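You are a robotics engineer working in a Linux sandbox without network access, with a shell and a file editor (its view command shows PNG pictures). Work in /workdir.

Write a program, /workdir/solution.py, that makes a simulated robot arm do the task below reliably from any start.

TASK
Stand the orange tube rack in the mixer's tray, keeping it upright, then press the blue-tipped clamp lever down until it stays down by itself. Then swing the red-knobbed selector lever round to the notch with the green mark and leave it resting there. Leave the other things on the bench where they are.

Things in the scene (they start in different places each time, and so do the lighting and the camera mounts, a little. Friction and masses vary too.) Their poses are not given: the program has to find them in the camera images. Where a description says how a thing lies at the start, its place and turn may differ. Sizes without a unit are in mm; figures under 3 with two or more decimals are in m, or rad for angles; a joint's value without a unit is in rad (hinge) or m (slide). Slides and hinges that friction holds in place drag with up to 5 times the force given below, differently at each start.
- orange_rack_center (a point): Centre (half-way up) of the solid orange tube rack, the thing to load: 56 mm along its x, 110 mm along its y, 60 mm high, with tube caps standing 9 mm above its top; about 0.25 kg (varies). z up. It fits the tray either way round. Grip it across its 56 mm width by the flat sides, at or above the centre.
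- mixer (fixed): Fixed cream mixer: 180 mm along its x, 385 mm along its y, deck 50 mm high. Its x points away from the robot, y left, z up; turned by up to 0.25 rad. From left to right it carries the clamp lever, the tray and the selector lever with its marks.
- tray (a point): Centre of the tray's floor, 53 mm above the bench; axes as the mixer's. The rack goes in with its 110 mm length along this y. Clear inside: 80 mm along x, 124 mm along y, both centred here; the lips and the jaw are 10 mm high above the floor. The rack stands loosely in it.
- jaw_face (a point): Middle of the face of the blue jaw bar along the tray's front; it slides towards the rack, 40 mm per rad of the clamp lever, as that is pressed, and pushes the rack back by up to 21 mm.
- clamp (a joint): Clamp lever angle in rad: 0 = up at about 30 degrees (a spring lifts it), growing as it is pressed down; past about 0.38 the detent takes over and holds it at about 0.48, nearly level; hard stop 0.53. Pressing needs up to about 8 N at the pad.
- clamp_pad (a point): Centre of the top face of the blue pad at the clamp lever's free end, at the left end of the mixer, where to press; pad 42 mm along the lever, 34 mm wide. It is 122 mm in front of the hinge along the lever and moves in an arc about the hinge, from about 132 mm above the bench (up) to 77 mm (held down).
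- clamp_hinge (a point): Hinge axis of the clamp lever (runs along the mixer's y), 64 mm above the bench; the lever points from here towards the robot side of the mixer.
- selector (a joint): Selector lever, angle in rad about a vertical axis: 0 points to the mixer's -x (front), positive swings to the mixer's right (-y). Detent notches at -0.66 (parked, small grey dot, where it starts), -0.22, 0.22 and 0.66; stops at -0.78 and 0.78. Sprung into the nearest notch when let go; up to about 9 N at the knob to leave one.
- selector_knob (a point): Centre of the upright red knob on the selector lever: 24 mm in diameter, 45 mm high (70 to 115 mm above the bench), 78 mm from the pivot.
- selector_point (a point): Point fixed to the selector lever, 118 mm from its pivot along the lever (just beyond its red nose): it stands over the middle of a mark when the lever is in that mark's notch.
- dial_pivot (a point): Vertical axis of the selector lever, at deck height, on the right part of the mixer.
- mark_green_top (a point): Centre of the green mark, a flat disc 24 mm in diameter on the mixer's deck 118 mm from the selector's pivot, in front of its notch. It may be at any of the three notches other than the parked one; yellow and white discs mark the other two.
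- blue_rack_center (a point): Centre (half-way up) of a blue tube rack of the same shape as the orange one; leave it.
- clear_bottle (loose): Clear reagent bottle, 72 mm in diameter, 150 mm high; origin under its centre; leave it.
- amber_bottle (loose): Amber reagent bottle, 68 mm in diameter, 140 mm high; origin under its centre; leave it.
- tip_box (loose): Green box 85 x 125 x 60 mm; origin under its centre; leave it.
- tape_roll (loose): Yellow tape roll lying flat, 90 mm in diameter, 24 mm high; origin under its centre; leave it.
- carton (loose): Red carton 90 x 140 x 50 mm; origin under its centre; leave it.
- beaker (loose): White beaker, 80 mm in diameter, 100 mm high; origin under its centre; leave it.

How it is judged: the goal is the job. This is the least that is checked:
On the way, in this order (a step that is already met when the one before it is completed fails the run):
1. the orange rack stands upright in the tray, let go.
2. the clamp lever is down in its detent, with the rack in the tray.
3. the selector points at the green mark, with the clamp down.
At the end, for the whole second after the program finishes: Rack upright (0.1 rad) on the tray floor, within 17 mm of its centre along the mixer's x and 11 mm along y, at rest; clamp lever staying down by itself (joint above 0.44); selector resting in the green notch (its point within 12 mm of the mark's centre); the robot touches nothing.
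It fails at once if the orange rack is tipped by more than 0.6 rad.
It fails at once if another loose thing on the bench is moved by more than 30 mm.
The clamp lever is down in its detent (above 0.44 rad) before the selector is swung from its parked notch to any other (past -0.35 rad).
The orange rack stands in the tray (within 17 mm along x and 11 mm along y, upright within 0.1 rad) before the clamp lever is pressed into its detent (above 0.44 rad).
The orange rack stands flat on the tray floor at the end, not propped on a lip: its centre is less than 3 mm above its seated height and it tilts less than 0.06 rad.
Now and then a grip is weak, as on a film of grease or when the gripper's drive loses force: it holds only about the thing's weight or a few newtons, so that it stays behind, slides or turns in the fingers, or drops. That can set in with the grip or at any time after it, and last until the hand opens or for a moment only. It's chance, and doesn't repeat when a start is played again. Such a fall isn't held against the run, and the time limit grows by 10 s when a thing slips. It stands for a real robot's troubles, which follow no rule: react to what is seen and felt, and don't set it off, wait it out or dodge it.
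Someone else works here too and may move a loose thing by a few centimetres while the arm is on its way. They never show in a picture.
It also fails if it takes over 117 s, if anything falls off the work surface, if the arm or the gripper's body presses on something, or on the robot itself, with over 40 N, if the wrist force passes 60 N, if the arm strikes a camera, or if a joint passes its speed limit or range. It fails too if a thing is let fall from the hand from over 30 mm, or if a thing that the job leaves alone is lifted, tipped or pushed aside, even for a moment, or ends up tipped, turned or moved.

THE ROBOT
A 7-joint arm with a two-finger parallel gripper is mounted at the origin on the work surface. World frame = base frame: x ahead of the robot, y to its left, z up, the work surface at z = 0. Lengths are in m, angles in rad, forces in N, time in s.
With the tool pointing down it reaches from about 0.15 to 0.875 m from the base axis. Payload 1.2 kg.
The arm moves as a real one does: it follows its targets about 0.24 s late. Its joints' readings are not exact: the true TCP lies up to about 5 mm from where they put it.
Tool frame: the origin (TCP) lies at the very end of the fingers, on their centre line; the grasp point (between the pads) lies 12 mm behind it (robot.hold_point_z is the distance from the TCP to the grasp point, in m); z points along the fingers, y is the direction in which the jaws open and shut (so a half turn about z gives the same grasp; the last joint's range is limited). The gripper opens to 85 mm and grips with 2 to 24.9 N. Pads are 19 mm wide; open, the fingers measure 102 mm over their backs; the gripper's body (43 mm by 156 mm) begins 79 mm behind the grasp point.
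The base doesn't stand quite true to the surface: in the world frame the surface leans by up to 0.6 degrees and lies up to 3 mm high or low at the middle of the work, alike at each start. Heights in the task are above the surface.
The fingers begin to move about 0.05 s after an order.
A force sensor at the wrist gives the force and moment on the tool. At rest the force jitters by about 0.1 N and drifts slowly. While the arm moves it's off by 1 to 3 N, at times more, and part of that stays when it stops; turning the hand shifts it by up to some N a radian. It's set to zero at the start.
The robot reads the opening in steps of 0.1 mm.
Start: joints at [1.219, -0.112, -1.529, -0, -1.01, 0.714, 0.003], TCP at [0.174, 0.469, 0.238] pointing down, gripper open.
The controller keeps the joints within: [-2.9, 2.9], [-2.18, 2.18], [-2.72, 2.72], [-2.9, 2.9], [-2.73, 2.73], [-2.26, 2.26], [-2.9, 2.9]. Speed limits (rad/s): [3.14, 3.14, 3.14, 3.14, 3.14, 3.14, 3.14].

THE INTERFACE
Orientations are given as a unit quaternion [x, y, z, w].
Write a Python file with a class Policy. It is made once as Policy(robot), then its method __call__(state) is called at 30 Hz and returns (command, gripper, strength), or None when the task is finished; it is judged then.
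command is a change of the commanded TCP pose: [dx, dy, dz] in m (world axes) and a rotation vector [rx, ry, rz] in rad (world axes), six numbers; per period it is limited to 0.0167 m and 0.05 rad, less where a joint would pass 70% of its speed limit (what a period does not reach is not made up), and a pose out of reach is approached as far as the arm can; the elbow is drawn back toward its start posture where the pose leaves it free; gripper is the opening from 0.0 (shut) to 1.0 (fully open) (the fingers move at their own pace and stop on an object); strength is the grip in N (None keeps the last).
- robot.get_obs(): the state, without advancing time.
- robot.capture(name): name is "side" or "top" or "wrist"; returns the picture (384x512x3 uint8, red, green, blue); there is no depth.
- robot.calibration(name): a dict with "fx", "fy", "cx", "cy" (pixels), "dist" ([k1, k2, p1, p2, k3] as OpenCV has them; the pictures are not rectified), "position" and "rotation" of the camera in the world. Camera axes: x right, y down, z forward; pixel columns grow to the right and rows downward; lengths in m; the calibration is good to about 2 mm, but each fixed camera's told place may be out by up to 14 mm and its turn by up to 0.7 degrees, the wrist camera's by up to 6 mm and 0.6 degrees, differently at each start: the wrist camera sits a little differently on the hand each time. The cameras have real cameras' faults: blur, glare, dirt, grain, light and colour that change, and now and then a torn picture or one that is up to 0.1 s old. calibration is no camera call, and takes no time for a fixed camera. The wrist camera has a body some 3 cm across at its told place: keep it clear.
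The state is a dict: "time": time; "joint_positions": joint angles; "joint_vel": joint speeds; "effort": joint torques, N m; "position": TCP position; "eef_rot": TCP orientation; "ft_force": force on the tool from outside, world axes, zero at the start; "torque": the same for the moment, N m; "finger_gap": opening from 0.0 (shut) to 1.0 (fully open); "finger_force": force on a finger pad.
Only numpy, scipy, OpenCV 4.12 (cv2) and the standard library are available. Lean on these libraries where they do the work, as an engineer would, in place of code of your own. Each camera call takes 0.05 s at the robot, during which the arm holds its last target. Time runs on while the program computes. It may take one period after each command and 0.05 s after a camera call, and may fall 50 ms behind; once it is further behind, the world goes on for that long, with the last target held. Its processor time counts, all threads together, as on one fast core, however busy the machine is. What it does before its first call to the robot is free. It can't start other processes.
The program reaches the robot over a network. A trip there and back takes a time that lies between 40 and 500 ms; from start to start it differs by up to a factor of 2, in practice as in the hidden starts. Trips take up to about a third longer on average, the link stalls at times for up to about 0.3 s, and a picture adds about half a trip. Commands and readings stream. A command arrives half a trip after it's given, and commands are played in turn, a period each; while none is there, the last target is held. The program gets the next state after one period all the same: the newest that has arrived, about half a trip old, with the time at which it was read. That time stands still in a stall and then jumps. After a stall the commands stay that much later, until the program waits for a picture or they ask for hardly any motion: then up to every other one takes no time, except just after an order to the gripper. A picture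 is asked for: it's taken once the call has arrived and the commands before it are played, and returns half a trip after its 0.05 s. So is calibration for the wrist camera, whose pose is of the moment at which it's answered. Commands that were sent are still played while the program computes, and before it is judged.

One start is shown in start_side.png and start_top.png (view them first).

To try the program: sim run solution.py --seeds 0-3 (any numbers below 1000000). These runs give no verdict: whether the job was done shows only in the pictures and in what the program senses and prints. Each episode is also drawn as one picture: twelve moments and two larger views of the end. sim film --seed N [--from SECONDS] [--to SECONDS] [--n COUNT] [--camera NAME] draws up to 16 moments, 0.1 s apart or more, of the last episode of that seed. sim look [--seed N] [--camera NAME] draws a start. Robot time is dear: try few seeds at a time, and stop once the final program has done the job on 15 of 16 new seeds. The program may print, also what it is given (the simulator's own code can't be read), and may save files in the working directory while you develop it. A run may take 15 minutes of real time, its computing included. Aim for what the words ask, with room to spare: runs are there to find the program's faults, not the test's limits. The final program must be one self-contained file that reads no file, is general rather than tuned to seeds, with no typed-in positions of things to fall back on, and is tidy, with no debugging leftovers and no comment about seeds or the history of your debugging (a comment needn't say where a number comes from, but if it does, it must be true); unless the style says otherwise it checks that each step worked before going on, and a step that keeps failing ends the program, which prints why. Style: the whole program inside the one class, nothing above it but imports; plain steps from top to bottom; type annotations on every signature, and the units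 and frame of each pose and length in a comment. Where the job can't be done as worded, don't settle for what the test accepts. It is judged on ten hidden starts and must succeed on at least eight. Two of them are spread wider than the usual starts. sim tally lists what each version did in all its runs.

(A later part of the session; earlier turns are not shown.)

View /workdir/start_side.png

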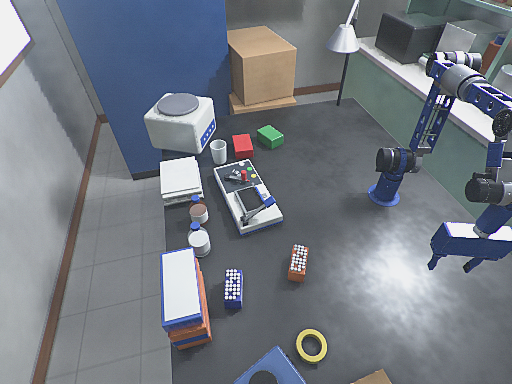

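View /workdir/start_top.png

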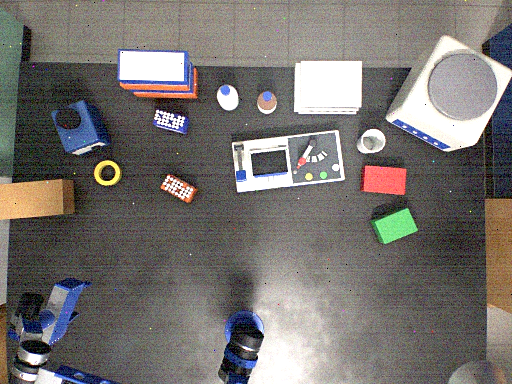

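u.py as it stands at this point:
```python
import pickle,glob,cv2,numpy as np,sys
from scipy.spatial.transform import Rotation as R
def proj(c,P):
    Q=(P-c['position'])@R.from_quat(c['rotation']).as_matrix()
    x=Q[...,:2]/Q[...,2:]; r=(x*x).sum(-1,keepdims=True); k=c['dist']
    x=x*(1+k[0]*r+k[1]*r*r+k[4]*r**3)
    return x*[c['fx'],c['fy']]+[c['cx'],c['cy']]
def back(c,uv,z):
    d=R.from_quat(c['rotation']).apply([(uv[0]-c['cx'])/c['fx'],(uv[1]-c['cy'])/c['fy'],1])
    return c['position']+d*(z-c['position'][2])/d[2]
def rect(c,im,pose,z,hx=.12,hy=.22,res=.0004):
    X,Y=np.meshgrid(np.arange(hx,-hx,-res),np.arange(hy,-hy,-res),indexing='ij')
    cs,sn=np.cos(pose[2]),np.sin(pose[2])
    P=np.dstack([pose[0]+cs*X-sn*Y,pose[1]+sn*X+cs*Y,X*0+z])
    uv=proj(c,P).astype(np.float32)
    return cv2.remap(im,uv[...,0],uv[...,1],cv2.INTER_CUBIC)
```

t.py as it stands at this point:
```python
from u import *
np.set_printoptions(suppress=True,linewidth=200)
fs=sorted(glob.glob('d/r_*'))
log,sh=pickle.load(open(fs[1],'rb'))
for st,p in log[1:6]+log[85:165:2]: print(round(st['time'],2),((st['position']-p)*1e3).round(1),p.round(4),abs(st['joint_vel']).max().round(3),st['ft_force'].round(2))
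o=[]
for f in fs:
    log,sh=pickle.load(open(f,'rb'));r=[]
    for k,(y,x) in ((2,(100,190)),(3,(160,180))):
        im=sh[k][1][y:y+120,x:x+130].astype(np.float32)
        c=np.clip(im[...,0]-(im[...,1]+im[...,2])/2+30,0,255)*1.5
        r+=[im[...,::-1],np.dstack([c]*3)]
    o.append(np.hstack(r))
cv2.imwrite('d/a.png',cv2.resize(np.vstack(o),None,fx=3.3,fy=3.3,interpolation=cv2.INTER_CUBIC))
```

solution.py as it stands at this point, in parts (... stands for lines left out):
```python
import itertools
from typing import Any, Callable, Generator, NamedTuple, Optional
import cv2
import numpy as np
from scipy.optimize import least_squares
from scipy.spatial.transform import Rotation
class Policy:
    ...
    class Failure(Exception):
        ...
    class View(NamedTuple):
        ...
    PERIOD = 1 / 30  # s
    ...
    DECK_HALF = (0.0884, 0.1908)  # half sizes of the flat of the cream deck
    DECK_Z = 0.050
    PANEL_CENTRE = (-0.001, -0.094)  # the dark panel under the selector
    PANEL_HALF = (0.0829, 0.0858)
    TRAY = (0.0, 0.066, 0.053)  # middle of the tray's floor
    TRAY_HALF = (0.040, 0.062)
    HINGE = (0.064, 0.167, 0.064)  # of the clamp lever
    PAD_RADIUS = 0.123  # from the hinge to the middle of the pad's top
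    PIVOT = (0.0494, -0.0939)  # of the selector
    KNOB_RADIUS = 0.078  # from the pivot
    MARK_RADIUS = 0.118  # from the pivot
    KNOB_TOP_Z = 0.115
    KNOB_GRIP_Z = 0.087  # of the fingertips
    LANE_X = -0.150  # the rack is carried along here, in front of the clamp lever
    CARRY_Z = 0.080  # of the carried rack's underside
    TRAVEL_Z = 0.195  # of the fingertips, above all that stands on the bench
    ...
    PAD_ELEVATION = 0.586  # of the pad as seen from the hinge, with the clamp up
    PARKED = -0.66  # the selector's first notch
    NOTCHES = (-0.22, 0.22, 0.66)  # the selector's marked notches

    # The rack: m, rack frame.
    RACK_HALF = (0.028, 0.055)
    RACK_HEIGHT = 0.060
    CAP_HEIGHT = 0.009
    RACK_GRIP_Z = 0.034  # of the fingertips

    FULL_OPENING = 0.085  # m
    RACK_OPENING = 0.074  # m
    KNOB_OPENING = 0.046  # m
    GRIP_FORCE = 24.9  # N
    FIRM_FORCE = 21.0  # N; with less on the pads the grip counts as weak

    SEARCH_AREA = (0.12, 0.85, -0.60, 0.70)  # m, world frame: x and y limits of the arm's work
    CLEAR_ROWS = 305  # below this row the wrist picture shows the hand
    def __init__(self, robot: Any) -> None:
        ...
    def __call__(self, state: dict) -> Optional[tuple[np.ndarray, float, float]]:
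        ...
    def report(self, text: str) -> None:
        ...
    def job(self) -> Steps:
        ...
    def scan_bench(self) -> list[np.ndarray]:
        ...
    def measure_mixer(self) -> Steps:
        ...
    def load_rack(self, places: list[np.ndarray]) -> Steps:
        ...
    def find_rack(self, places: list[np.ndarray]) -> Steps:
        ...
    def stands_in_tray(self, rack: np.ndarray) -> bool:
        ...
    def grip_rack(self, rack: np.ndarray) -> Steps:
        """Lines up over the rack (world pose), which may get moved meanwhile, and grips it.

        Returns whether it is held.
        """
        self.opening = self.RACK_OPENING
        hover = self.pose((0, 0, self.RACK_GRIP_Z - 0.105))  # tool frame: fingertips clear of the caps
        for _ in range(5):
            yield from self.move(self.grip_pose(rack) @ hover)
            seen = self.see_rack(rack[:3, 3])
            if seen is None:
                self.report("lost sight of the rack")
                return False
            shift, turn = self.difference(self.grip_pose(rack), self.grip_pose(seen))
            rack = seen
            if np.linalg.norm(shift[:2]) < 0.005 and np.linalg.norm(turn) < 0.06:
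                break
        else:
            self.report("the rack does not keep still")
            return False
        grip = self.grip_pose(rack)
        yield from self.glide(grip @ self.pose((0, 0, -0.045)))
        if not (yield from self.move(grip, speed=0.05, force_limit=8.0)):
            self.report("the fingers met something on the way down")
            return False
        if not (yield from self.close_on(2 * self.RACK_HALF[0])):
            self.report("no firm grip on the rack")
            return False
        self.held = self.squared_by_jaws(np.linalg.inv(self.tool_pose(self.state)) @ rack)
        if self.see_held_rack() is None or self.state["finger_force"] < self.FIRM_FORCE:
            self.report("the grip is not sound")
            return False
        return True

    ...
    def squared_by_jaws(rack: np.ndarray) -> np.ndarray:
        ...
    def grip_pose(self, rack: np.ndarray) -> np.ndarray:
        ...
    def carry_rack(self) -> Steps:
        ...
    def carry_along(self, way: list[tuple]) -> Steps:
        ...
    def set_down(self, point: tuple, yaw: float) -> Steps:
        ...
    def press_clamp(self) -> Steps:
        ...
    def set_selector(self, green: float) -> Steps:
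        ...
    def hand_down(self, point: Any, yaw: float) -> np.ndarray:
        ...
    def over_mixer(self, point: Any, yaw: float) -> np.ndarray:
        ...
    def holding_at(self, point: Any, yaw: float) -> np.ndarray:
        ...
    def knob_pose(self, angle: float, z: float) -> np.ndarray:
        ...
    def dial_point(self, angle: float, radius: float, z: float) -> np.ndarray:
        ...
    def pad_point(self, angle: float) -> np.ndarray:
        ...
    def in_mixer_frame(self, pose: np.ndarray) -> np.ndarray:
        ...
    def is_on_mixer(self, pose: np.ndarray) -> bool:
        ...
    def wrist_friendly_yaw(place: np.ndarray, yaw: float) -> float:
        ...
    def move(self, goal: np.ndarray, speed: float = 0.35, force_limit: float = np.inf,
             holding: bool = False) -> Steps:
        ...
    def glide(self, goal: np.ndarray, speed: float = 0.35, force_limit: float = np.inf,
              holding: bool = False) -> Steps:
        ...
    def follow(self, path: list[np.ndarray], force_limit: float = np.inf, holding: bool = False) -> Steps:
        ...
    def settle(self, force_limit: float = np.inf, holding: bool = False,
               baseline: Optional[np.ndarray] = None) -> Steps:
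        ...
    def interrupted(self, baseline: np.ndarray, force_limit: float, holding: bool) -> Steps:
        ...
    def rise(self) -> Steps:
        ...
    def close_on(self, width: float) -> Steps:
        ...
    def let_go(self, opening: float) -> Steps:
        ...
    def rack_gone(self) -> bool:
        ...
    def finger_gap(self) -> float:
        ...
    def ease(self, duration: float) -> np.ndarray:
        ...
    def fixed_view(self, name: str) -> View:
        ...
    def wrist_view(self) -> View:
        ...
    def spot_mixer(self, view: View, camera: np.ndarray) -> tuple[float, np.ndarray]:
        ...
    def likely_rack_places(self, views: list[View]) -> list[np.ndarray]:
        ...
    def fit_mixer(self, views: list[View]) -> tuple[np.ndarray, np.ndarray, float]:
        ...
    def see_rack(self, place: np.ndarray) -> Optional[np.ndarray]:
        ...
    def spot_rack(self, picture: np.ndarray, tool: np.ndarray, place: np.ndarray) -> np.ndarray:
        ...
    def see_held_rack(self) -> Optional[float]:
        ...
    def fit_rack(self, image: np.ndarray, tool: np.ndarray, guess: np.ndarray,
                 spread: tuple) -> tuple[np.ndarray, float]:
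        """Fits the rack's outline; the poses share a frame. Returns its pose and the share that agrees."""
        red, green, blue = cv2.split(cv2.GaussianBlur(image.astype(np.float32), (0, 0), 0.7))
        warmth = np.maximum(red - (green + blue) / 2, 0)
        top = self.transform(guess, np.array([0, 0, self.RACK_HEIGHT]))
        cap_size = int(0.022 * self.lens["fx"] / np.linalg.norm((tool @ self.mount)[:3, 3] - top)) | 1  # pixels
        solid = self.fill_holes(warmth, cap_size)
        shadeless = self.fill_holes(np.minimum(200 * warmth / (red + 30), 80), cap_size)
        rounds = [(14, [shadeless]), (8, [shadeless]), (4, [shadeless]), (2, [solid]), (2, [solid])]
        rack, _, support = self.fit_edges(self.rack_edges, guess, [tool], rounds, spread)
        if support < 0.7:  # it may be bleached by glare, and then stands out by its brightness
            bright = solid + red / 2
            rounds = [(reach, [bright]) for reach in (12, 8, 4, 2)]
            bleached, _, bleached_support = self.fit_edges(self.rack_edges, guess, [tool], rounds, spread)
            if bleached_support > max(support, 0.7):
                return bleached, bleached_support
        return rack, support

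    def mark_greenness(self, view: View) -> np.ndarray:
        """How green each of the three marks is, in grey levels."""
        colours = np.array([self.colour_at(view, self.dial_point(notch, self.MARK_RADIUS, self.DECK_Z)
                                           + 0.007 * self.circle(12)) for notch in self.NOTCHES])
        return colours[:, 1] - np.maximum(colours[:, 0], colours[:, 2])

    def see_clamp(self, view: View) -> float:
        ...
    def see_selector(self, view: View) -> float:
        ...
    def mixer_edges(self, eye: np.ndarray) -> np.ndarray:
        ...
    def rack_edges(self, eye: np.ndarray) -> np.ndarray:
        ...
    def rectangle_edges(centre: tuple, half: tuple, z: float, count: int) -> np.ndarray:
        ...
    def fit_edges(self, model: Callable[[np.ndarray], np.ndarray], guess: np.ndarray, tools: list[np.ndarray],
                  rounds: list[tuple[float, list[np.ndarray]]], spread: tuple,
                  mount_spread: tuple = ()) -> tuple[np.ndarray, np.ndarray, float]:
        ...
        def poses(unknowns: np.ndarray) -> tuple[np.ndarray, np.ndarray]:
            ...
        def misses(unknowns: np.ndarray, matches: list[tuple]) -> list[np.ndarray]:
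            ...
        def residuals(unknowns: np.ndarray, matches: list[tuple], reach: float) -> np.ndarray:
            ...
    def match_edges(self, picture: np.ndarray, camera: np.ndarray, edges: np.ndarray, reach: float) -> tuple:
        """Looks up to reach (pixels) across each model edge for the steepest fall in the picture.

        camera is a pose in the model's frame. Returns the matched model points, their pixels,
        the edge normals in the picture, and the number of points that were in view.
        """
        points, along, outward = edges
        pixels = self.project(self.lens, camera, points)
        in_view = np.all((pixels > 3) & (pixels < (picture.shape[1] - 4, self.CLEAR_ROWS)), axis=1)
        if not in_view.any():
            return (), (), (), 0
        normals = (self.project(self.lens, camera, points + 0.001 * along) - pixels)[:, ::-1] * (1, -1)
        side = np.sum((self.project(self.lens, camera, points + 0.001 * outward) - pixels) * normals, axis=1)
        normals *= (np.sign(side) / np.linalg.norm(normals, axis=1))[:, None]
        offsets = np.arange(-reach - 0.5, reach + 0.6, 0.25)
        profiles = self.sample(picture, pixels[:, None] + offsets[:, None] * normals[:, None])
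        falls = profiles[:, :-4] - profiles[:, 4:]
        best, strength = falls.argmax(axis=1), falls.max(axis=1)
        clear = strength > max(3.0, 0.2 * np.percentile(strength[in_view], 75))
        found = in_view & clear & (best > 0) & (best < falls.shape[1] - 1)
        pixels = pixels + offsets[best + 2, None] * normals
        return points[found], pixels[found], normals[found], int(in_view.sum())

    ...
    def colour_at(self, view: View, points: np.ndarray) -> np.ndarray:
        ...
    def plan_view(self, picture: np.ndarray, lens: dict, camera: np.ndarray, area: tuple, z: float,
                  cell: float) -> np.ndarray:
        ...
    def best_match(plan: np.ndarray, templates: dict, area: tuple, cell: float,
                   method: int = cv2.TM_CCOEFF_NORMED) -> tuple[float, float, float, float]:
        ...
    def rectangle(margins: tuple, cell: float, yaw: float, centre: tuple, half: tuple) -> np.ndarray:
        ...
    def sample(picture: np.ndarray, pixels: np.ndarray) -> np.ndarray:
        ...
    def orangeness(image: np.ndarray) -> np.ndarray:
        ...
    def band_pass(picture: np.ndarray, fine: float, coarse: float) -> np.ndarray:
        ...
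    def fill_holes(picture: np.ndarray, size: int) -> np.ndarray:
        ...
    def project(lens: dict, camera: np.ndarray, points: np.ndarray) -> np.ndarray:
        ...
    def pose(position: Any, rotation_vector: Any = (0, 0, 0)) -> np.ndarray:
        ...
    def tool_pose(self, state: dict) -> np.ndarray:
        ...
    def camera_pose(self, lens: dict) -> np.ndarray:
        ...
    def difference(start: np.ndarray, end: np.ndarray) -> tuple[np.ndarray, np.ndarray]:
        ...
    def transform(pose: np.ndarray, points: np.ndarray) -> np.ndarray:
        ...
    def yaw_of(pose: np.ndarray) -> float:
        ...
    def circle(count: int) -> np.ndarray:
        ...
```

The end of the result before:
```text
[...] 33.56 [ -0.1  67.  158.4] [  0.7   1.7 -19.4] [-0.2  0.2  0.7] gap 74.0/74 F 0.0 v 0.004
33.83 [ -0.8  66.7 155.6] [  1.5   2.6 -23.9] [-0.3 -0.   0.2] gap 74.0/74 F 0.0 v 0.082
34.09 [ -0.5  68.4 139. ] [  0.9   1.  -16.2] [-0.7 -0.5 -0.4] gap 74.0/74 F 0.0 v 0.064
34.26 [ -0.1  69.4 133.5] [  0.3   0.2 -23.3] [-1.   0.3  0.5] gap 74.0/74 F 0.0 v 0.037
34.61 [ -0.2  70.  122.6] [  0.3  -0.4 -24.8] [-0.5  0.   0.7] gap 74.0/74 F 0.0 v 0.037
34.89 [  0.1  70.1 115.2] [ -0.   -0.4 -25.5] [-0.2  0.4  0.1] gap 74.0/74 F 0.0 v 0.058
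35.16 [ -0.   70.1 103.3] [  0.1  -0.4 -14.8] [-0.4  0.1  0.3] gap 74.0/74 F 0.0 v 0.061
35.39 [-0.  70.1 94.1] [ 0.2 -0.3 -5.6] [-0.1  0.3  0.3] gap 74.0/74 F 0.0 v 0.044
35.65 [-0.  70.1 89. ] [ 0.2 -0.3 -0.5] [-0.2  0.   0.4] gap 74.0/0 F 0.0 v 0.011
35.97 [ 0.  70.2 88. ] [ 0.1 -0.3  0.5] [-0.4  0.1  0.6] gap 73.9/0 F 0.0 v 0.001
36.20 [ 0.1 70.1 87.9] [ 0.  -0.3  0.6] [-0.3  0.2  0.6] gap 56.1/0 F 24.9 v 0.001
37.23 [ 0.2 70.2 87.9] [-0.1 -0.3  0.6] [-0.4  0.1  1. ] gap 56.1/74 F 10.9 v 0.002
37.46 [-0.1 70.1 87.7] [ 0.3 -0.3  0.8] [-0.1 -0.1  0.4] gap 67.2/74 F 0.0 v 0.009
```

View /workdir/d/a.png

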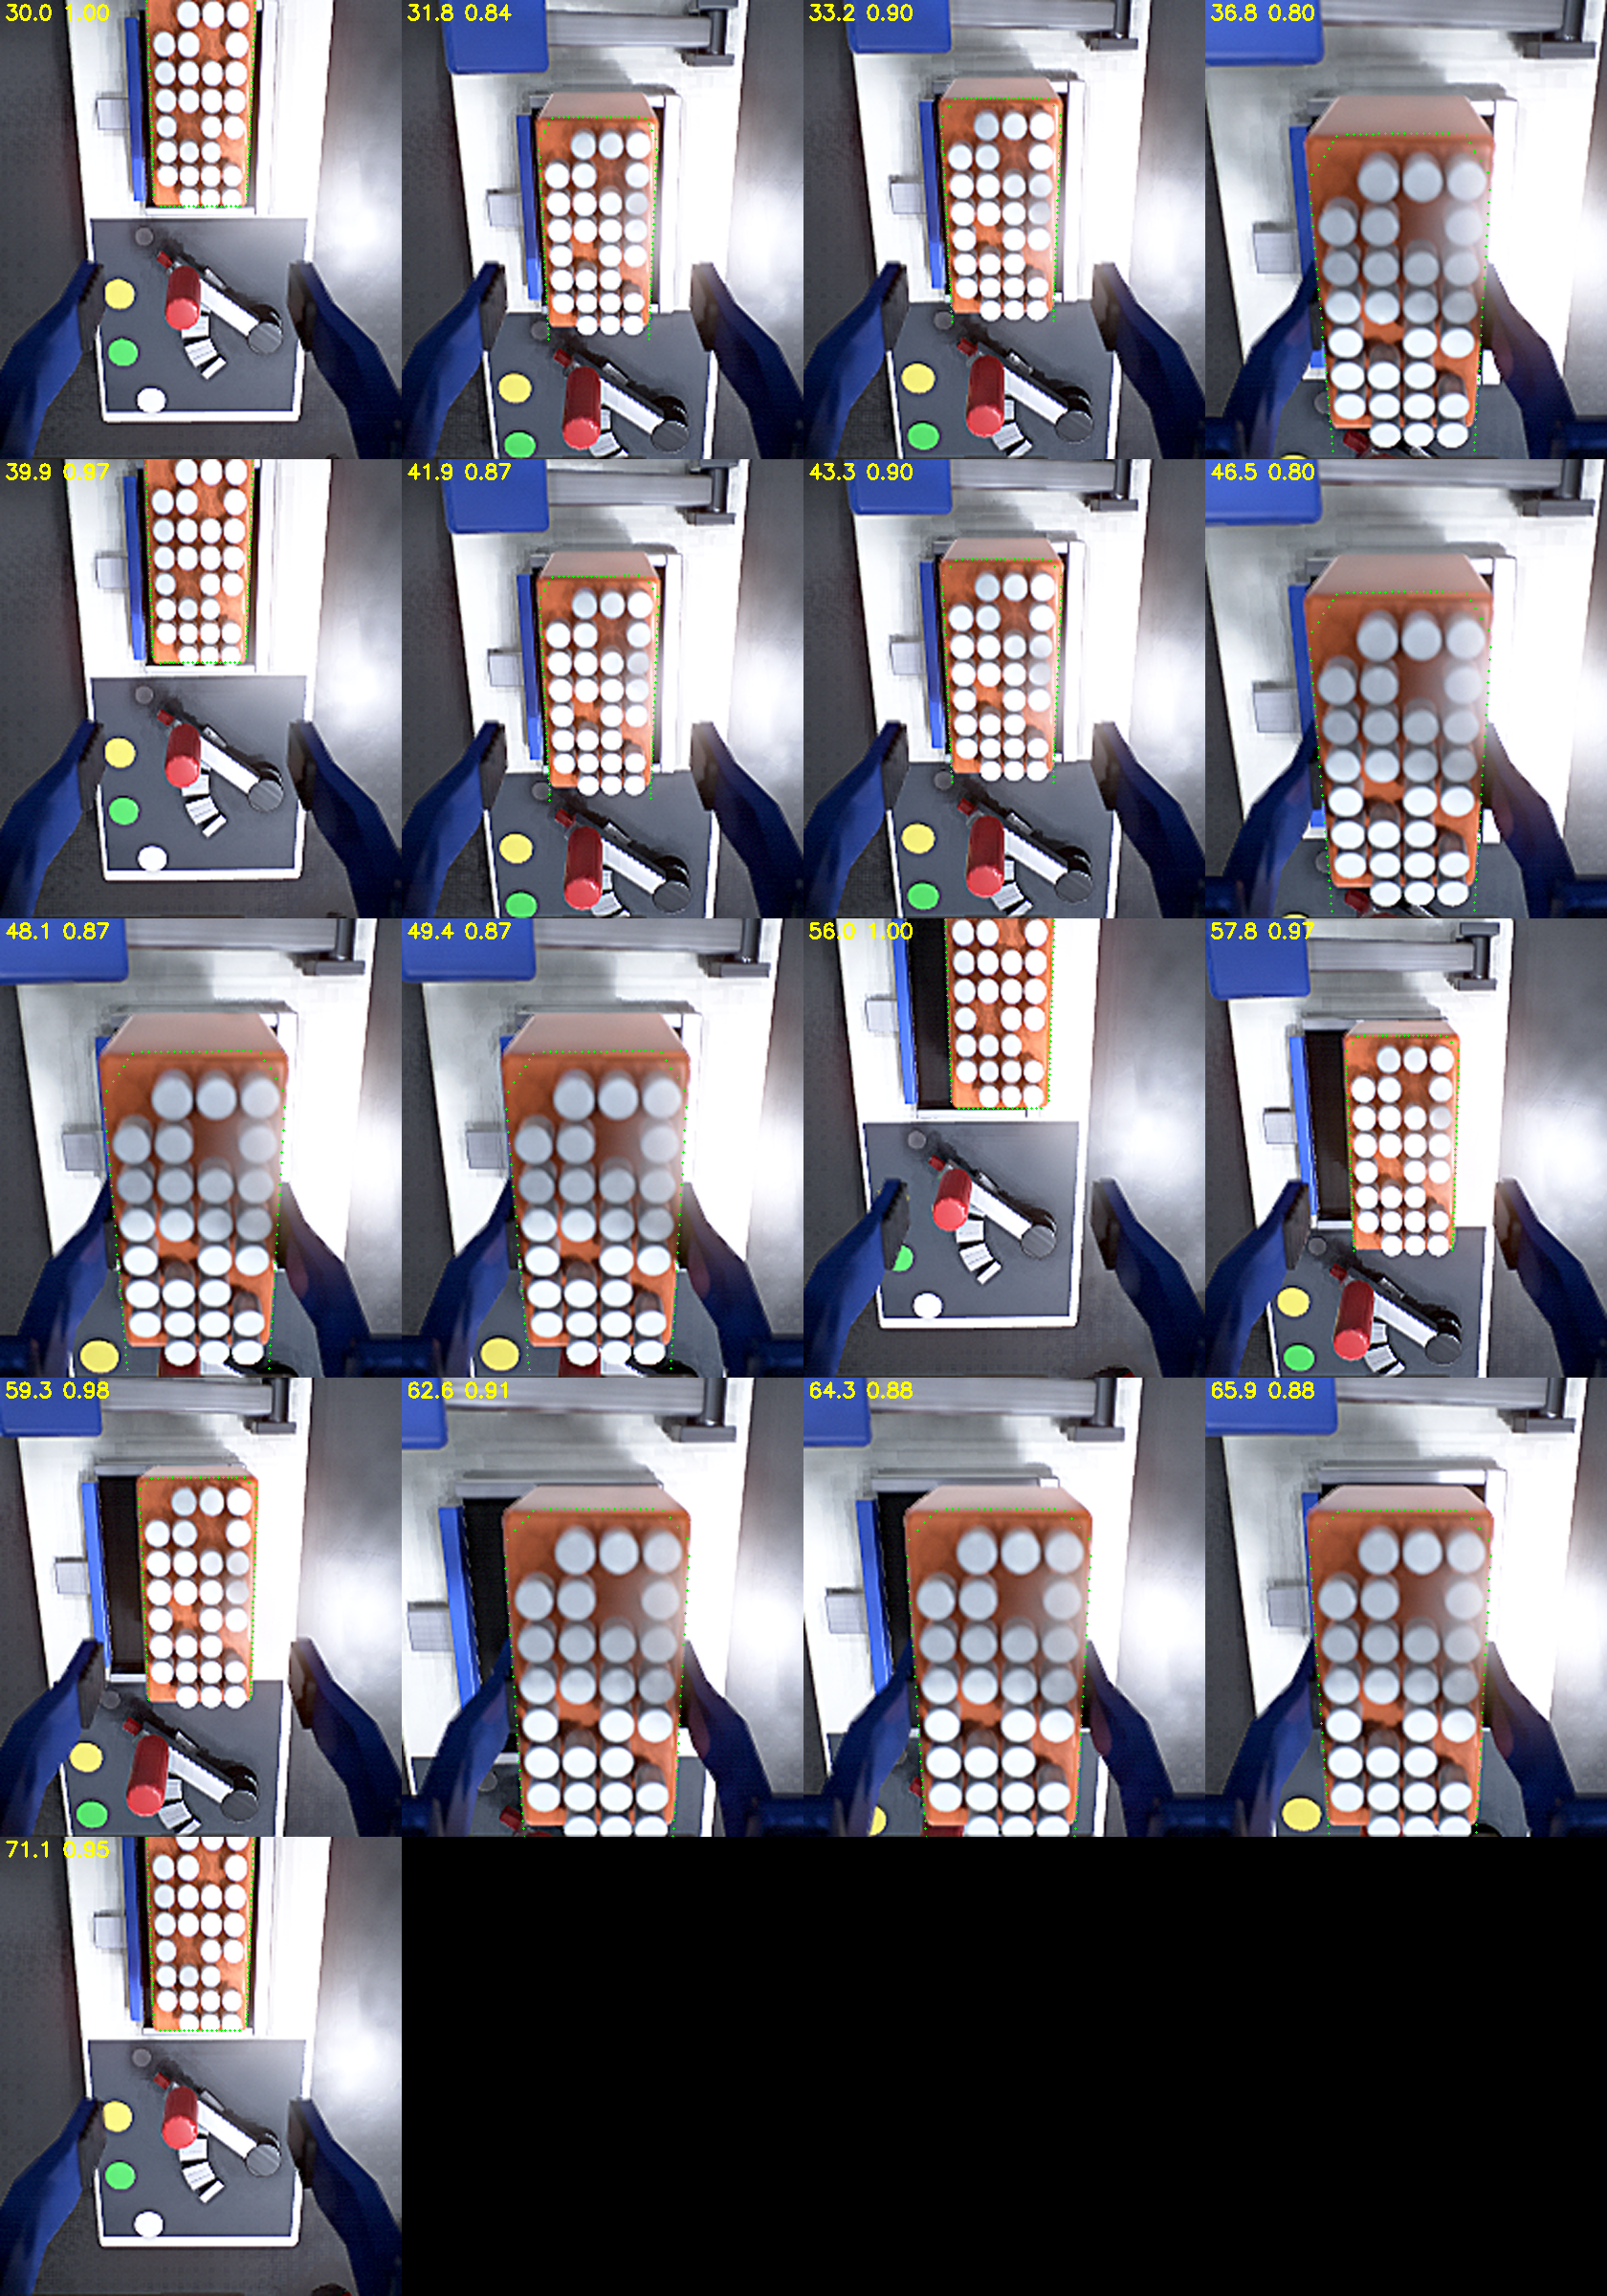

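```bash
cd /workdir; cat > t.py <<'E'
from u import *
from solution import Policy
acc=[]
for f in sorted(glob.glob('d/run_*')):
    D=pickle.load(open(f,'rb')); p=Policy(None)
    t,im,tool,g,sp,r=D['fits'][-1]
    if r[1]<.9: continue
    cam=np.linalg.inv(r[0])@tool@D['mount']
    a=p.plan_view(im,D['lens'],cam,(-.035,.035,-.065,.065),.069,.0002); acc.append(a)
m=np.mean([(a+a[::-1,::-1]+a[::-1]+a[:,::-1])/4 for a in acc],0)
w=m[...,0]-m[...,2]
from scipy.signal import find_peaks
print((find_peaks(-cv2.GaussianBlur(w,(0,0),6)[:,80:-80].mean(1),prominence=2)[0]-174.5)*.2,(find_peaks(-cv2.GaussianBlur(w,(0,0),6)[60:-60].mean(0),prominence=2)[0]-324.5)*.2)
cv2.imwrite('d/a.png',np.vstack([np.hstack([m,acc[1]]),np.hstack(acc[2:4])])[...,::-1].astype(np.uint8))
E
python3 t.py
```

View /workdir/d/a.png

```text
[-17.7  -5.9   5.9  17.7] [-56.7 -45.3 -32.7 -19.5  -6.3   6.3  19.5  32.7  45.3  56.7]
```

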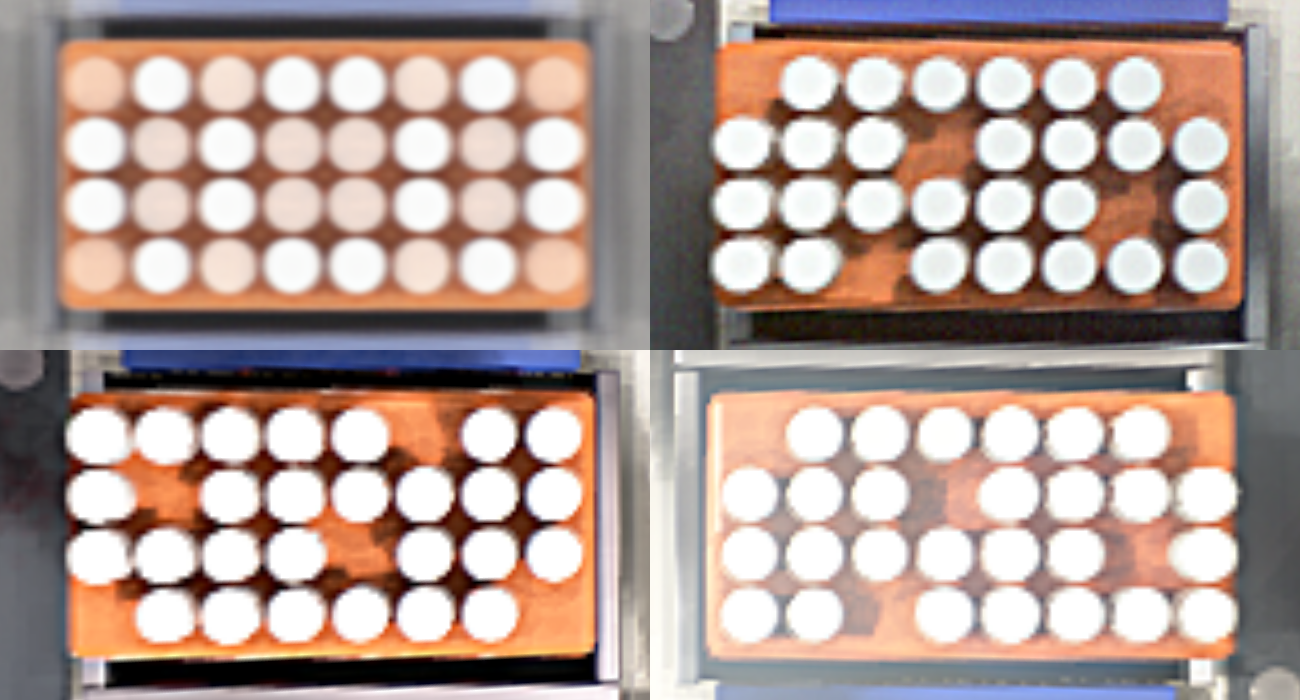

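```bash
cd /workdir; python3 - <<'E'
s=open('solution.py').read()
def cut(a,b,new):
    global s
    i=s.index(a); j=s.index(b,i); s=s[:i]+new+s[j:]
def rep(a,b):
    global s
    assert a in s,a
    s=s.replace(a,b)
cut("        rounds = [(14, [shadeless])","    def mark_greenness",'''        fine = [(2, [solid])] * 2
        coarse = [(reach, [shadeless]) for reach in (14, 8, 4)]
        rack, _, support = self.fit_edges(self.rack_edges, guess, [tool], coarse + fine, spread)
        if support < 0.7:  # it may be bleached by glare, and then stands out by its brightness
            rounds = [(reach, [solid + red / 2]) for reach in (12, 8, 4, 2)]
            bleached, _, bleached_support = self.fit_edges(self.rack_edges, guess, [tool], rounds, spread)
            if bleached_support > max(support, 0.7):
                rack, support = bleached, bleached_support
        if support > 0.5:  # a pale end face is taken for background; the caps show where the end is
            error = self.lengthwise_error(warmth, np.linalg.inv(rack) @ tool @ self.mount)
            if abs(error) > 0.003:
                shifted = self.pose((rack @ self.pose((0, error, 0)))[:3, 3] - guess[:3, 3]) @ guess
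                shifted[:3, :3] = rack[:3, :3]
                rack, _, support = self.fit_edges(self.rack_edges, shifted, [tool], fine,
                                                  (spread[0], 0.001, *spread[2:]))
        return rack, support

    def lengthwise_error(self, warmth: np.ndarray, camera: np.ndarray) -> float:
        """The shift (m) along the rack that best puts its rim on orange and its caps off it.

        camera is a pose in the frame of the supposed rack.
        """
        near = np.sign(camera[1, 3]) * self.RACK_HALF[1]  # y of the end towards the camera
        top, caps = self.RACK_HEIGHT, self.RACK_HEIGHT + self.CAP_HEIGHT
        columns = (np.arange(4) - 1.5) * self.CAP_PITCH[0]
        rows = np.sign(near) * (3.5 - np.arange(8)) * self.CAP_PITCH[1]
        spots = [(columns[:, None] + (-0.002, 0.002)).ravel(), (rows[:, None] + (-0.003, 0, 0.003)).ravel()]
        rims = (0.002 - self.RACK_HALF[0], self.RACK_HALF[0] - 0.002)
        patches = [(1, spots[0], near * np.array([0.95, 0.97]), top),  # near rim
                   (-1, spots[0], spots[1][:3], caps),  # first row of caps
                   (-1, spots[0], spots[1], caps),  # all caps
                   (1, rims, -near * np.linspace(0.8, 0.96, 5), top),  # far corners
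                   (-1, rims, -near * np.linspace(1.03, 1.2, 5), top)]  # past the far corners
        shifts = np.arange(-0.016, 0.0161, 0.0005)
        scores = np.zeros(len(shifts))
        for weight, xs, ys, z in patches:
            points = np.array(list(itertools.product(xs, ys, [z])))
            pixels = self.project(self.lens, camera, points + shifts[:, None, None] * (0, 1, 0))
            scores += weight * self.sample(warmth, pixels).mean(axis=1)
        return float(shifts[np.argmax(scores)])

''')
rep('''    RACK_GRIP_Z''','''    CAP_PITCH = (0.012, 0.013)  # of the 4 x 8 grid of caps
    RACK_GRIP_Z''') if False else None
rep('''    CAP_HEIGHT = 0.009
''','''    CAP_HEIGHT = 0.009
    CAP_PITCH = (0.012, 0.013)  # of the 4 x 8 grid of caps
''')
rep("0.2 * np.percentile","0.15 * np.percentile")
open('solution.py','w').write(s)
E
cat > bt.py <<'E'
from u import *
from solution import Policy
from multiprocessing import Pool
cv2.setNumThreads(1)
np.set_printoptions(suppress=True,linewidth=200,precision=1)
def one(a):
    k,f=a; out=[]
    D=pickle.load(open(f,'rb')); p=Policy(None);p.lens=D['lens'];p.mount=D['mount'];p.mixer=D['mixer'];p.state={'time':0};p.report=lambda t:0
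    le=p.lengthwise_error; E=[]
    def w(*a): E.append(le(*a)); return E[-1]
    p.lengthwise_error=w
    last=None
    for t,im,tool,g,sp,r in D['fits']:
        if t==last: continue
        last=t; held=np.allclose(tool,np.eye(4)); res=[]
        for gain in (1,1.5,2.2,.4):
            I=np.clip(im*gain+np.random.randn(*im.shape)*3*(gain<1),0,255).astype(np.uint8); p.wrist_view=lambda:p.View(I,p.lens,tool); E.clear()
            if held: p.held=g; q=p.held if p.see_held_rack() is None else p.held; q=None if q is g else q
            else: q=p.see_rack(g[:3,3])
            res.append(np.full(3,np.nan) if q is None else (q[:3,3]-r[0][:3,3])*1e3)
            if gain==1: e=E[0]*1e3 if E else np.nan
        out.append((k,t,held,e,np.array(res)))
    return out
A=sum(Pool(4).map(one,list(enumerate(sorted(glob.glob('d/run_*'))))),[])
for k,t,h,e,r in A:
    if not abs(e)<2.1 or not np.abs(r-r[0]).max()<4: print(k,'%.1f'%t,'held' if h else 'rack','e %.1f'%e,*r)
print(len(A),[(int(np.isnan([a[4][i,0] for a in A]).sum()),int(sum(np.abs(a[4][i]-a[4][0]).max()>4 for a in A))) for i in range(4)])
E
OMP_NUM_THREADS=1 python3 bt.py
```

```text
0 12.1 rack e -1.5 [0. 0. 0.] [nan nan nan] [nan nan nan] [nan nan nan]
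0 13.9 rack e -3.0 [ 6.4 30.3  0.4] [nan nan nan] [nan nan nan] [nan nan nan]
0 14.4 rack e -2.0 [19.9 46.5  0.3] [nan nan nan] [nan nan nan] [nan nan nan]
0 16.9 rack e 14.0 [nan nan nan] [nan nan nan] [nan nan nan] [nan nan nan]
0 18.8 rack e -8.0 [nan nan nan] [nan nan nan] [nan nan nan] [nan nan nan]
0 22.1 held e -3.0 [1.1 0.3 0.3] [nan nan nan] [nan nan nan] [1.  0.2 0.4]
0 23.7 held e 1.5 [ 0.2 -0.  -1.6] [nan nan nan] [nan nan nan] [ 0.3  0.3 -2.5]
0 27.8 rack e -1.5 [0. 0. 0.] [nan nan nan] [nan nan nan] [nan nan nan]
0 29.7 rack e -8.0 [nan nan nan] [nan nan nan] [nan nan nan] [nan nan nan]
0 33.1 held e -3.0 [0.9 0.1 0.5] [nan nan nan] [nan nan nan] [ 1.  -0.3  1.5]
0 34.6 held e 1.0 [-0.1 -0.1  0. ] [nan nan nan] [nan nan nan] [ 0.1 -0.   0.1]
0 38.7 held e 16.0 [nan nan nan] [nan nan nan] [nan nan nan] [nan nan nan]
0 40.9 held e 16.0 [nan nan nan] [nan nan nan] [nan nan nan] [-14.7  -0.3   0.9]
0 46.7 rack e -1.0 [0. 0. 0.] [nan nan nan] [nan nan nan] [ 0.   0.1 -0.1]
1 16.0 held e 0.5 [0. 0. 0.] [-0.1  0.1 -0.4] [nan nan nan] [-0.   0.  -0.9]
1 17.6 held e 0.5 [0. 0. 0.] [ 0.1  0.1 -0. ] [nan nan nan] [ 0.2 -0.   0.4]
1 22.6 held e -1.5 [ 0.1 -0.   0.1] [-0.   0.   0.1] [nan nan nan] [0.5 0.  0.1]
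2 13.0 rack e 1.5 [0. 0. 0.] [-1.6  3.6  0.2] [nan nan nan] [ 0. -0.  0.]
2 16.5 held e 2.0 [0. 0. 0.] [nan nan nan] [nan nan nan] [ 0.2  0.1 -0.1]
2 18.1 held e 2.5 [-0.   0.   0.1] [nan nan nan] [nan nan nan] [-0.   0.  -0.1]
2 22.4 held e 2.5 [-0.1  0.  -0.2] [-4.  -0.2 -1.4] [nan nan nan] [-0.1 -0.  -0.2]
2 30.6 rack e -0.5 [0. 0. 0.] [-0.1  0.8 -2.3] [ 0.4  2.1 -4.8] [ 0.  -0.2  0.1]
3 11.9 rack e -0.5 [0. 0. 0.] [-12.4  -6.6  -0.2] [-12.6  -6.6  -0.5] [0.  0.  0.1]
3 14.7 rack e -2.5 [0. 0. 0.] [-0.1  0.   0.2] [nan nan nan] [ 0.2  0.1 -0. ]
3 18.2 held e -4.0 [-4.   0.  -1.6] [14.5 -0.  -1.1] [nan nan nan] [-3.9  0.1 -1.6]
3 19.7 held e -7.0 [-7.   0.  -1.4] [14.1 -0.1 -0.8] [nan nan nan] [-6.9  0.  -1.3]
3 23.7 held e -0.5 [0. 0. 0.] [-0.3 -0.1 -0.5] [nan nan nan] [ 0.6 -0.1  0.9]
3 26.1 held e 0.5 [0. 0. 0.] [-0.8  0.1 -0.1] [nan nan nan] [0.4 0.1 0.7]
4 11.6 rack e 0.5 [0. 0. 0.] [nan nan nan] [nan nan nan] [nan nan nan]
4 14.4 rack e 1.5 [0. 0. 0.] [-3.4  1.6  0.3] [nan nan nan] [ 0.8 -0.4  0. ]
4 17.8 held e 0.0 [-0.  -0.  -0.1] [1.  0.3 2.9] [nan nan nan] [-0.  -0.1 -0.8]
4 19.4 held e 0.0 [-0.   0.  -0.1] [0.9 0.3 2.8] [nan nan nan] [ 0.1 -0.1  0.2]
4 24.8 held e -12.5 [12.5  0.1 -0.6] [12.5  0.1 -0.9] [nan nan nan] [12.9  0.  -0.4]
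4 27.0 held e -11.5 [11.   0.   0.1] [nan nan nan] [nan nan nan] [10.6 -0.   1.3]
4 32.6 rack e 0.0 [0. 0. 0.] [-1.   0.5  1.3] [nan nan nan] [-0.3  0.3 -1.1]
5 10.9 rack e -1.0 [ 0.1  0.  -0.3] [-0.3  0.  -0.1] [nan nan nan] [-0.   0.   0.1]
5 13.0 rack e -2.0 [ 0.1  0.1 -0.1] [ 0.6  0.3 -0.1] [nan nan nan] [ 0. -0.  0.]
5 16.2 held e 0.0 [-0.  -0.  -0.1] [-3.5  0.2 -0.7] [nan nan nan] [0.  0.  0.5]
5 17.6 held e 0.5 [0. 0. 0.] [-0.1  0.1  0.3] [nan nan nan] [-0. -0. -0.]
5 21.7 held e -0.5 [ 0.  0. -0.] [nan nan nan] [nan nan nan] [ 0.1  0.1 -0.1]
5 23.9 held e 0.5 [ 0.   0.  -0.1] [-1.4 -0.1 -1.8] [nan nan nan] [ 0.1  0.  -0. ]
5 29.1 rack e -0.5 [0. 0. 0.] [-0.7 -2.3  5.3] [-0.9 -3.6  4.1] [ 0.1 -0.  -0.2]
6 11.6 rack e 0.5 [0. 0. 0.] [nan nan nan] [nan nan nan] [-0.   0.   0.1]
6 13.9 rack e 2.0 [0. 0. 0.] [nan nan nan] [nan nan nan] [ 0.5 -0.3  0.1]
6 15.3 rack e 2.0 [0. 0. 0.] [nan nan nan] [nan nan nan] [ 0.6 -0.4  0. ]
6 18.7 held e 2.0 [0. 0. 0.] [nan nan nan] [nan nan nan] [-2.5  0.  -1. ]
6 20.1 held e 2.0 [0. 0. 0.] [nan nan nan] [nan nan nan] [0.2 0.  0.1]
6 25.2 held e -1.0 [ 0. -0.  0.] [-0.1 -0.2 -0.1] [nan nan nan] [ 0.3 -0.  -0.4]
6 27.5 held e -1.0 [ 0.  -0.   0.1] [-1.  -0.2 -2. ] [14.3 -0.2 -0.2] [ 0.4 -0.1 -0.2]
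7 18.4 held e -1.5 [0. 0. 0.] [-3.6  0.1 -2. ] [nan nan nan] [-0.   0.  -0.1]
7 20.3 held e -1.5 [-0.1  0.  -0.2] [-3.7  0.1 -2. ] [-7.  -0.3  0.2] [0.  0.  0.2]
8 12.2 rack e 0.5 [0. 0. 0.] [-0.8  0.  -1. ] [nan nan nan] [-0.  0. -0.]
8 15.1 rack e 1.0 [0. 0. 0.] [-0.1 -0.2 -0. ] [nan nan nan] [ 0.2 -0.   0. ]
8 18.5 held e -0.5 [0. 0. 0.] [-0.1  0.1 -0.3] [nan nan nan] [0.2 0.1 0.4]
8 20.2 held e -1.0 [0. 0. 0.] [-0.2  0.1 -0.5] [nan nan nan] [ 0.5  0.  -0.3]
8 25.2 held e -0.5 [0. 0. 0.] [-4.8 -0.  -1.6] [-4.3 -0.  -1. ] [ 0.2 -0.1  0. ]
9 18.5 held e -1.5 [0. 0. 0.] [-0.1 -0.1 -0.3] [nan nan nan] [ 0.3 -0.   0.3]
9 20.0 held e -2.0 [0. 0. 0.] [-0.2 -0.1 -0.3] [nan nan nan] [-0. -0.  0.]
9 24.8 held e -2.0 [0. 0. 0.] [-3.3  0.  -0.3] [nan nan nan] [0.5 0.1 1.5]
9 27.1 held e -1.0 [0. 0. 0.] [-1.  -0.1 -0.5] [ 4.8 -0.3  0.2] [-0.1 -0.   0.1]
10 25.2 held e -0.5 [0. 0. 0.] [-0.1 -0.  -0.1] [-4.2 -0.  -1.7] [ 0.2 -0.   0.2]
11 13.1 rack e -0.5 [-0.  -0.  -0.1] [nan nan nan] [nan nan nan] [ 0.1 -0.1 -0.1]
11 15.9 rack e -2.0 [0. 0. 0.] [ 0.   0.2 -0.3] [nan nan nan] [-0.1 -0.  -0. ]
11 19.5 held e 0.0 [0. 0. 0.] [-6.  -0.  -0.2] [nan nan nan] [ 0.  -0.1 -0. ]
11 21.3 held e 0.5 [0. 0. 0.] [nan nan nan] [nan nan nan] [-0.1  0.  -0.2]
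11 25.8 held e 0.5 [-0.1  0.  -0.2] [-0.1  0.1 -0.3] [nan nan nan] [0.  0.1 0.3]
11 28.3 held e 1.0 [ 0.1 -0.   0.2] [-0.3 -0.  -0.5] [nan nan nan] [ 0.3 -0.1  0.4]
12 12.1 rack e 0.0 [0. 0. 0.] [nan nan nan] [nan nan nan] [-0.1  0.1 -0.2]
12 14.1 rack e 0.0 [0. 0. 0.] [nan nan nan] [nan nan nan] [-0.  0. -0.]
12 15.6 rack e 2.0 [0. 0. 0.] [-0.6  0.4  0.6] [nan nan nan] [-0.  0. -0.]
12 18.9 held e 3.5 [-3.5  0.  -1.8] [-0.4 -0.   0.7] [nan nan nan] [-3.4  0.  -1.5]
12 20.4 held e 2.5 [0. 0. 0.] [0.  0.1 0.8] [nan nan nan] [ 0.1 -0.   0.2]
12 24.7 rack e 0.5 [0. 0. 0.] [nan nan nan] [nan nan nan] [-0.1  0.   0.1]
12 26.5 rack e 1.5 [0. 0. 0.] [ 0.1 -0.2 -0.2] [nan nan nan] [ 0.  -0.1 -0.1]
12 29.8 held e -1.5 [ 0. -0.  0.] [-0.6  0.   0.2] [nan nan nan] [-3.4  0.  -1.5]
12 31.3 held e 2.5 [0. 0. 0.] [-0.3  0.  -1. ] [nan nan nan] [0.1 0.  0.5]
12 35.5 rack e 1.0 [0. 0. 0.] [nan nan nan] [nan nan nan] [ 0.  -0.   0.2]
12 37.3 rack e 1.5 [0. 0. 0.] [ 0.1 -0.2  0.1] [nan nan nan] [ 0.  -0.  -0.3]
12 40.5 held e 3.5 [-3.5  0.  -1.4] [0.6 0.  1.4] [nan nan nan] [-3.4  0.1 -1.3]
12 42.1 held e -1.5 [0. 0. 0.] [0.1 0.  0.5] [nan nan nan] [-0.  -0.   0.2]
12 47.0 held e 3.5 [-3.5  0.  -1.3] [13.9 -0.  -1.6] [nan nan nan] [-3.4  0.  -1.2]
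12 49.2 held e -0.5 [0. 0. 0.] [14.6  0.  -0.8] [nan nan nan] [ 0.  -0.   0.2]
13 11.4 rack e -1.0 [0. 0. 0.] [0.1 0.1 0.7] [nan nan nan] [0.1 0.2 0. ]
13 13.4 rack e -2.5 [0. 0. 0.] [-0.2  0.7  0.3] [nan nan nan] [ 0. -0. -0.]
13 16.9 held e -2.5 [0. 0. 0.] [-3.5 -0.  -1.7] [nan nan nan] [-0.   0.  -0.1]
13 18.6 held e -2.5 [0. 0. 0.] [-0.1 -0.1 -0.5] [-0.  -0.2 -0.4] [-0. -0. -0.]
13 24.4 rack e 0.5 [0. 0. 0.] [0.2 0.1 0.9] [ -2.1 -13.4   0.9] [-0.   0.  -0.1]
13 29.9 held e -2.5 [0. 0. 0.] [-0.3  0.  -1. ] [ 0.  -0.2 -0.4] [ 0.1 -0.   0.3]
14 11.2 rack e -0.5 [0. 0. 0.] [nan nan nan] [nan nan nan] [ 0.   0.  -0.1]
14 13.6 rack e -2.0 [0. 0. 0.] [nan nan nan] [nan nan nan] [-0.1 -0.1 -0.1]
14 16.9 held e -2.0 [ 0.   0.  -0.1] [nan nan nan] [nan nan nan] [0.1 0.1 0. ]
14 18.2 held e -2.0 [ 0. -0.  0.] [nan nan nan] [nan nan nan] [ 0.2 -0.1  0.3]
14 23.4 held e 0.5 [0. 0. 0.] [0.2 0.  0.6] [nan nan nan] [-0.1  0.  -0.2]
15 11.2 rack e -0.5 [0. 0. 0.] [-0.2 -0.2 -0.1] [nan nan nan] [-0.   0.1 -0. ]
15 13.4 rack e -1.0 [0. 0. 0.] [-0.1 -0.3  0.3] [nan nan nan] [ 0.1  0.1 -0. ]
15 16.8 held e -2.0 [0. 0. 0.] [nan nan nan] [nan nan nan] [-0.2 -0.  -0.1]
15 18.4 held e -2.0 [0. 0. 0.] [nan nan nan] [nan nan nan] [ 0.2 -0.   0.5]
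15 22.2 held e 0.5 [0. 0. 0.] [0.2 0.  0.8] [nan nan nan] [-0.1 -0.  -0.2]
15 31.8 rack e -11.0 [ 3.4 12.4 -0.8] [ 3.2 13.2  0.3] [nan nan nan] [ 2.1 10.8 -0.3]
15 33.2 rack e -8.5 [1.6 8.6 0.8] [ 1.5 11.  -1.4] [nan nan nan] [ 1.6 10.6 -0.3]
15 36.8 held e -13.5 [-15.1   0.    0.8] [-13.1   0.1  -0.8] [nan nan nan] [-14.9   0.2   0.4]
15 41.9 rack e -10.5 [ 4.  12.1 -1.1] [ 4.2 12.9  0.2] [nan nan nan] [ 2.7 12.3 -1.8]
15 43.3 rack e -8.5 [ 1.9  9.5 -0.5] [nan nan nan] [nan nan nan] [ 2.7 10.2 -1. ]
15 46.5 held e -13.0 [-14.6   0.1   1.7] [-12.9   0.2   0.6] [nan nan nan] [-14.    0.1   1.7]
15 48.1 held e -13.5 [-14.1   0.1  -0.3] [-11.8   0.2  -0.6] [nan nan nan] [-13.5   0.2  -0.2]
15 49.4 held e -13.0 [-15.    0.2   0.7] [-11.9   0.2  -0.5] [nan nan nan] [-15.    0.2   1. ]
15 57.8 rack e -6.5 [ 1.5  7.6 -0.9] [ 2.7  8.4 -0.6] [nan nan nan] [ 2.1  7.4 -0.6]
15 59.3 rack e -4.5 [1.3 5.1 0.3] [1.6 6.2 0.9] [nan nan nan] [1.3 5.1 0.4]
15 62.6 held e -9.5 [-9.6 -0.   0.7] [-9.8  0.1  1.3] [-9.6  0.1  1.5] [-8.8  0.   1.2]
15 64.3 held e -9.0 [-9.1  0.   0.9] [-9.5  0.1  0.6] [nan nan nan] [-8.7  0.   1. ]
15 65.9 held e -8.0 [-7.8 -0.  -0.6] [-10.3   0.    0.2] [-10.1  -0.    0.4] [-9.2  0.   1.1]
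15 71.1 rack e -0.5 [0. 0. 0.] [ 0.1 -4.5  4. ] [ 1.3 -3.5  4.4] [ 0.1 -0.2  0.1]
149 [(5, 0), (37, 10), (98, 10), (9, 0)]
```

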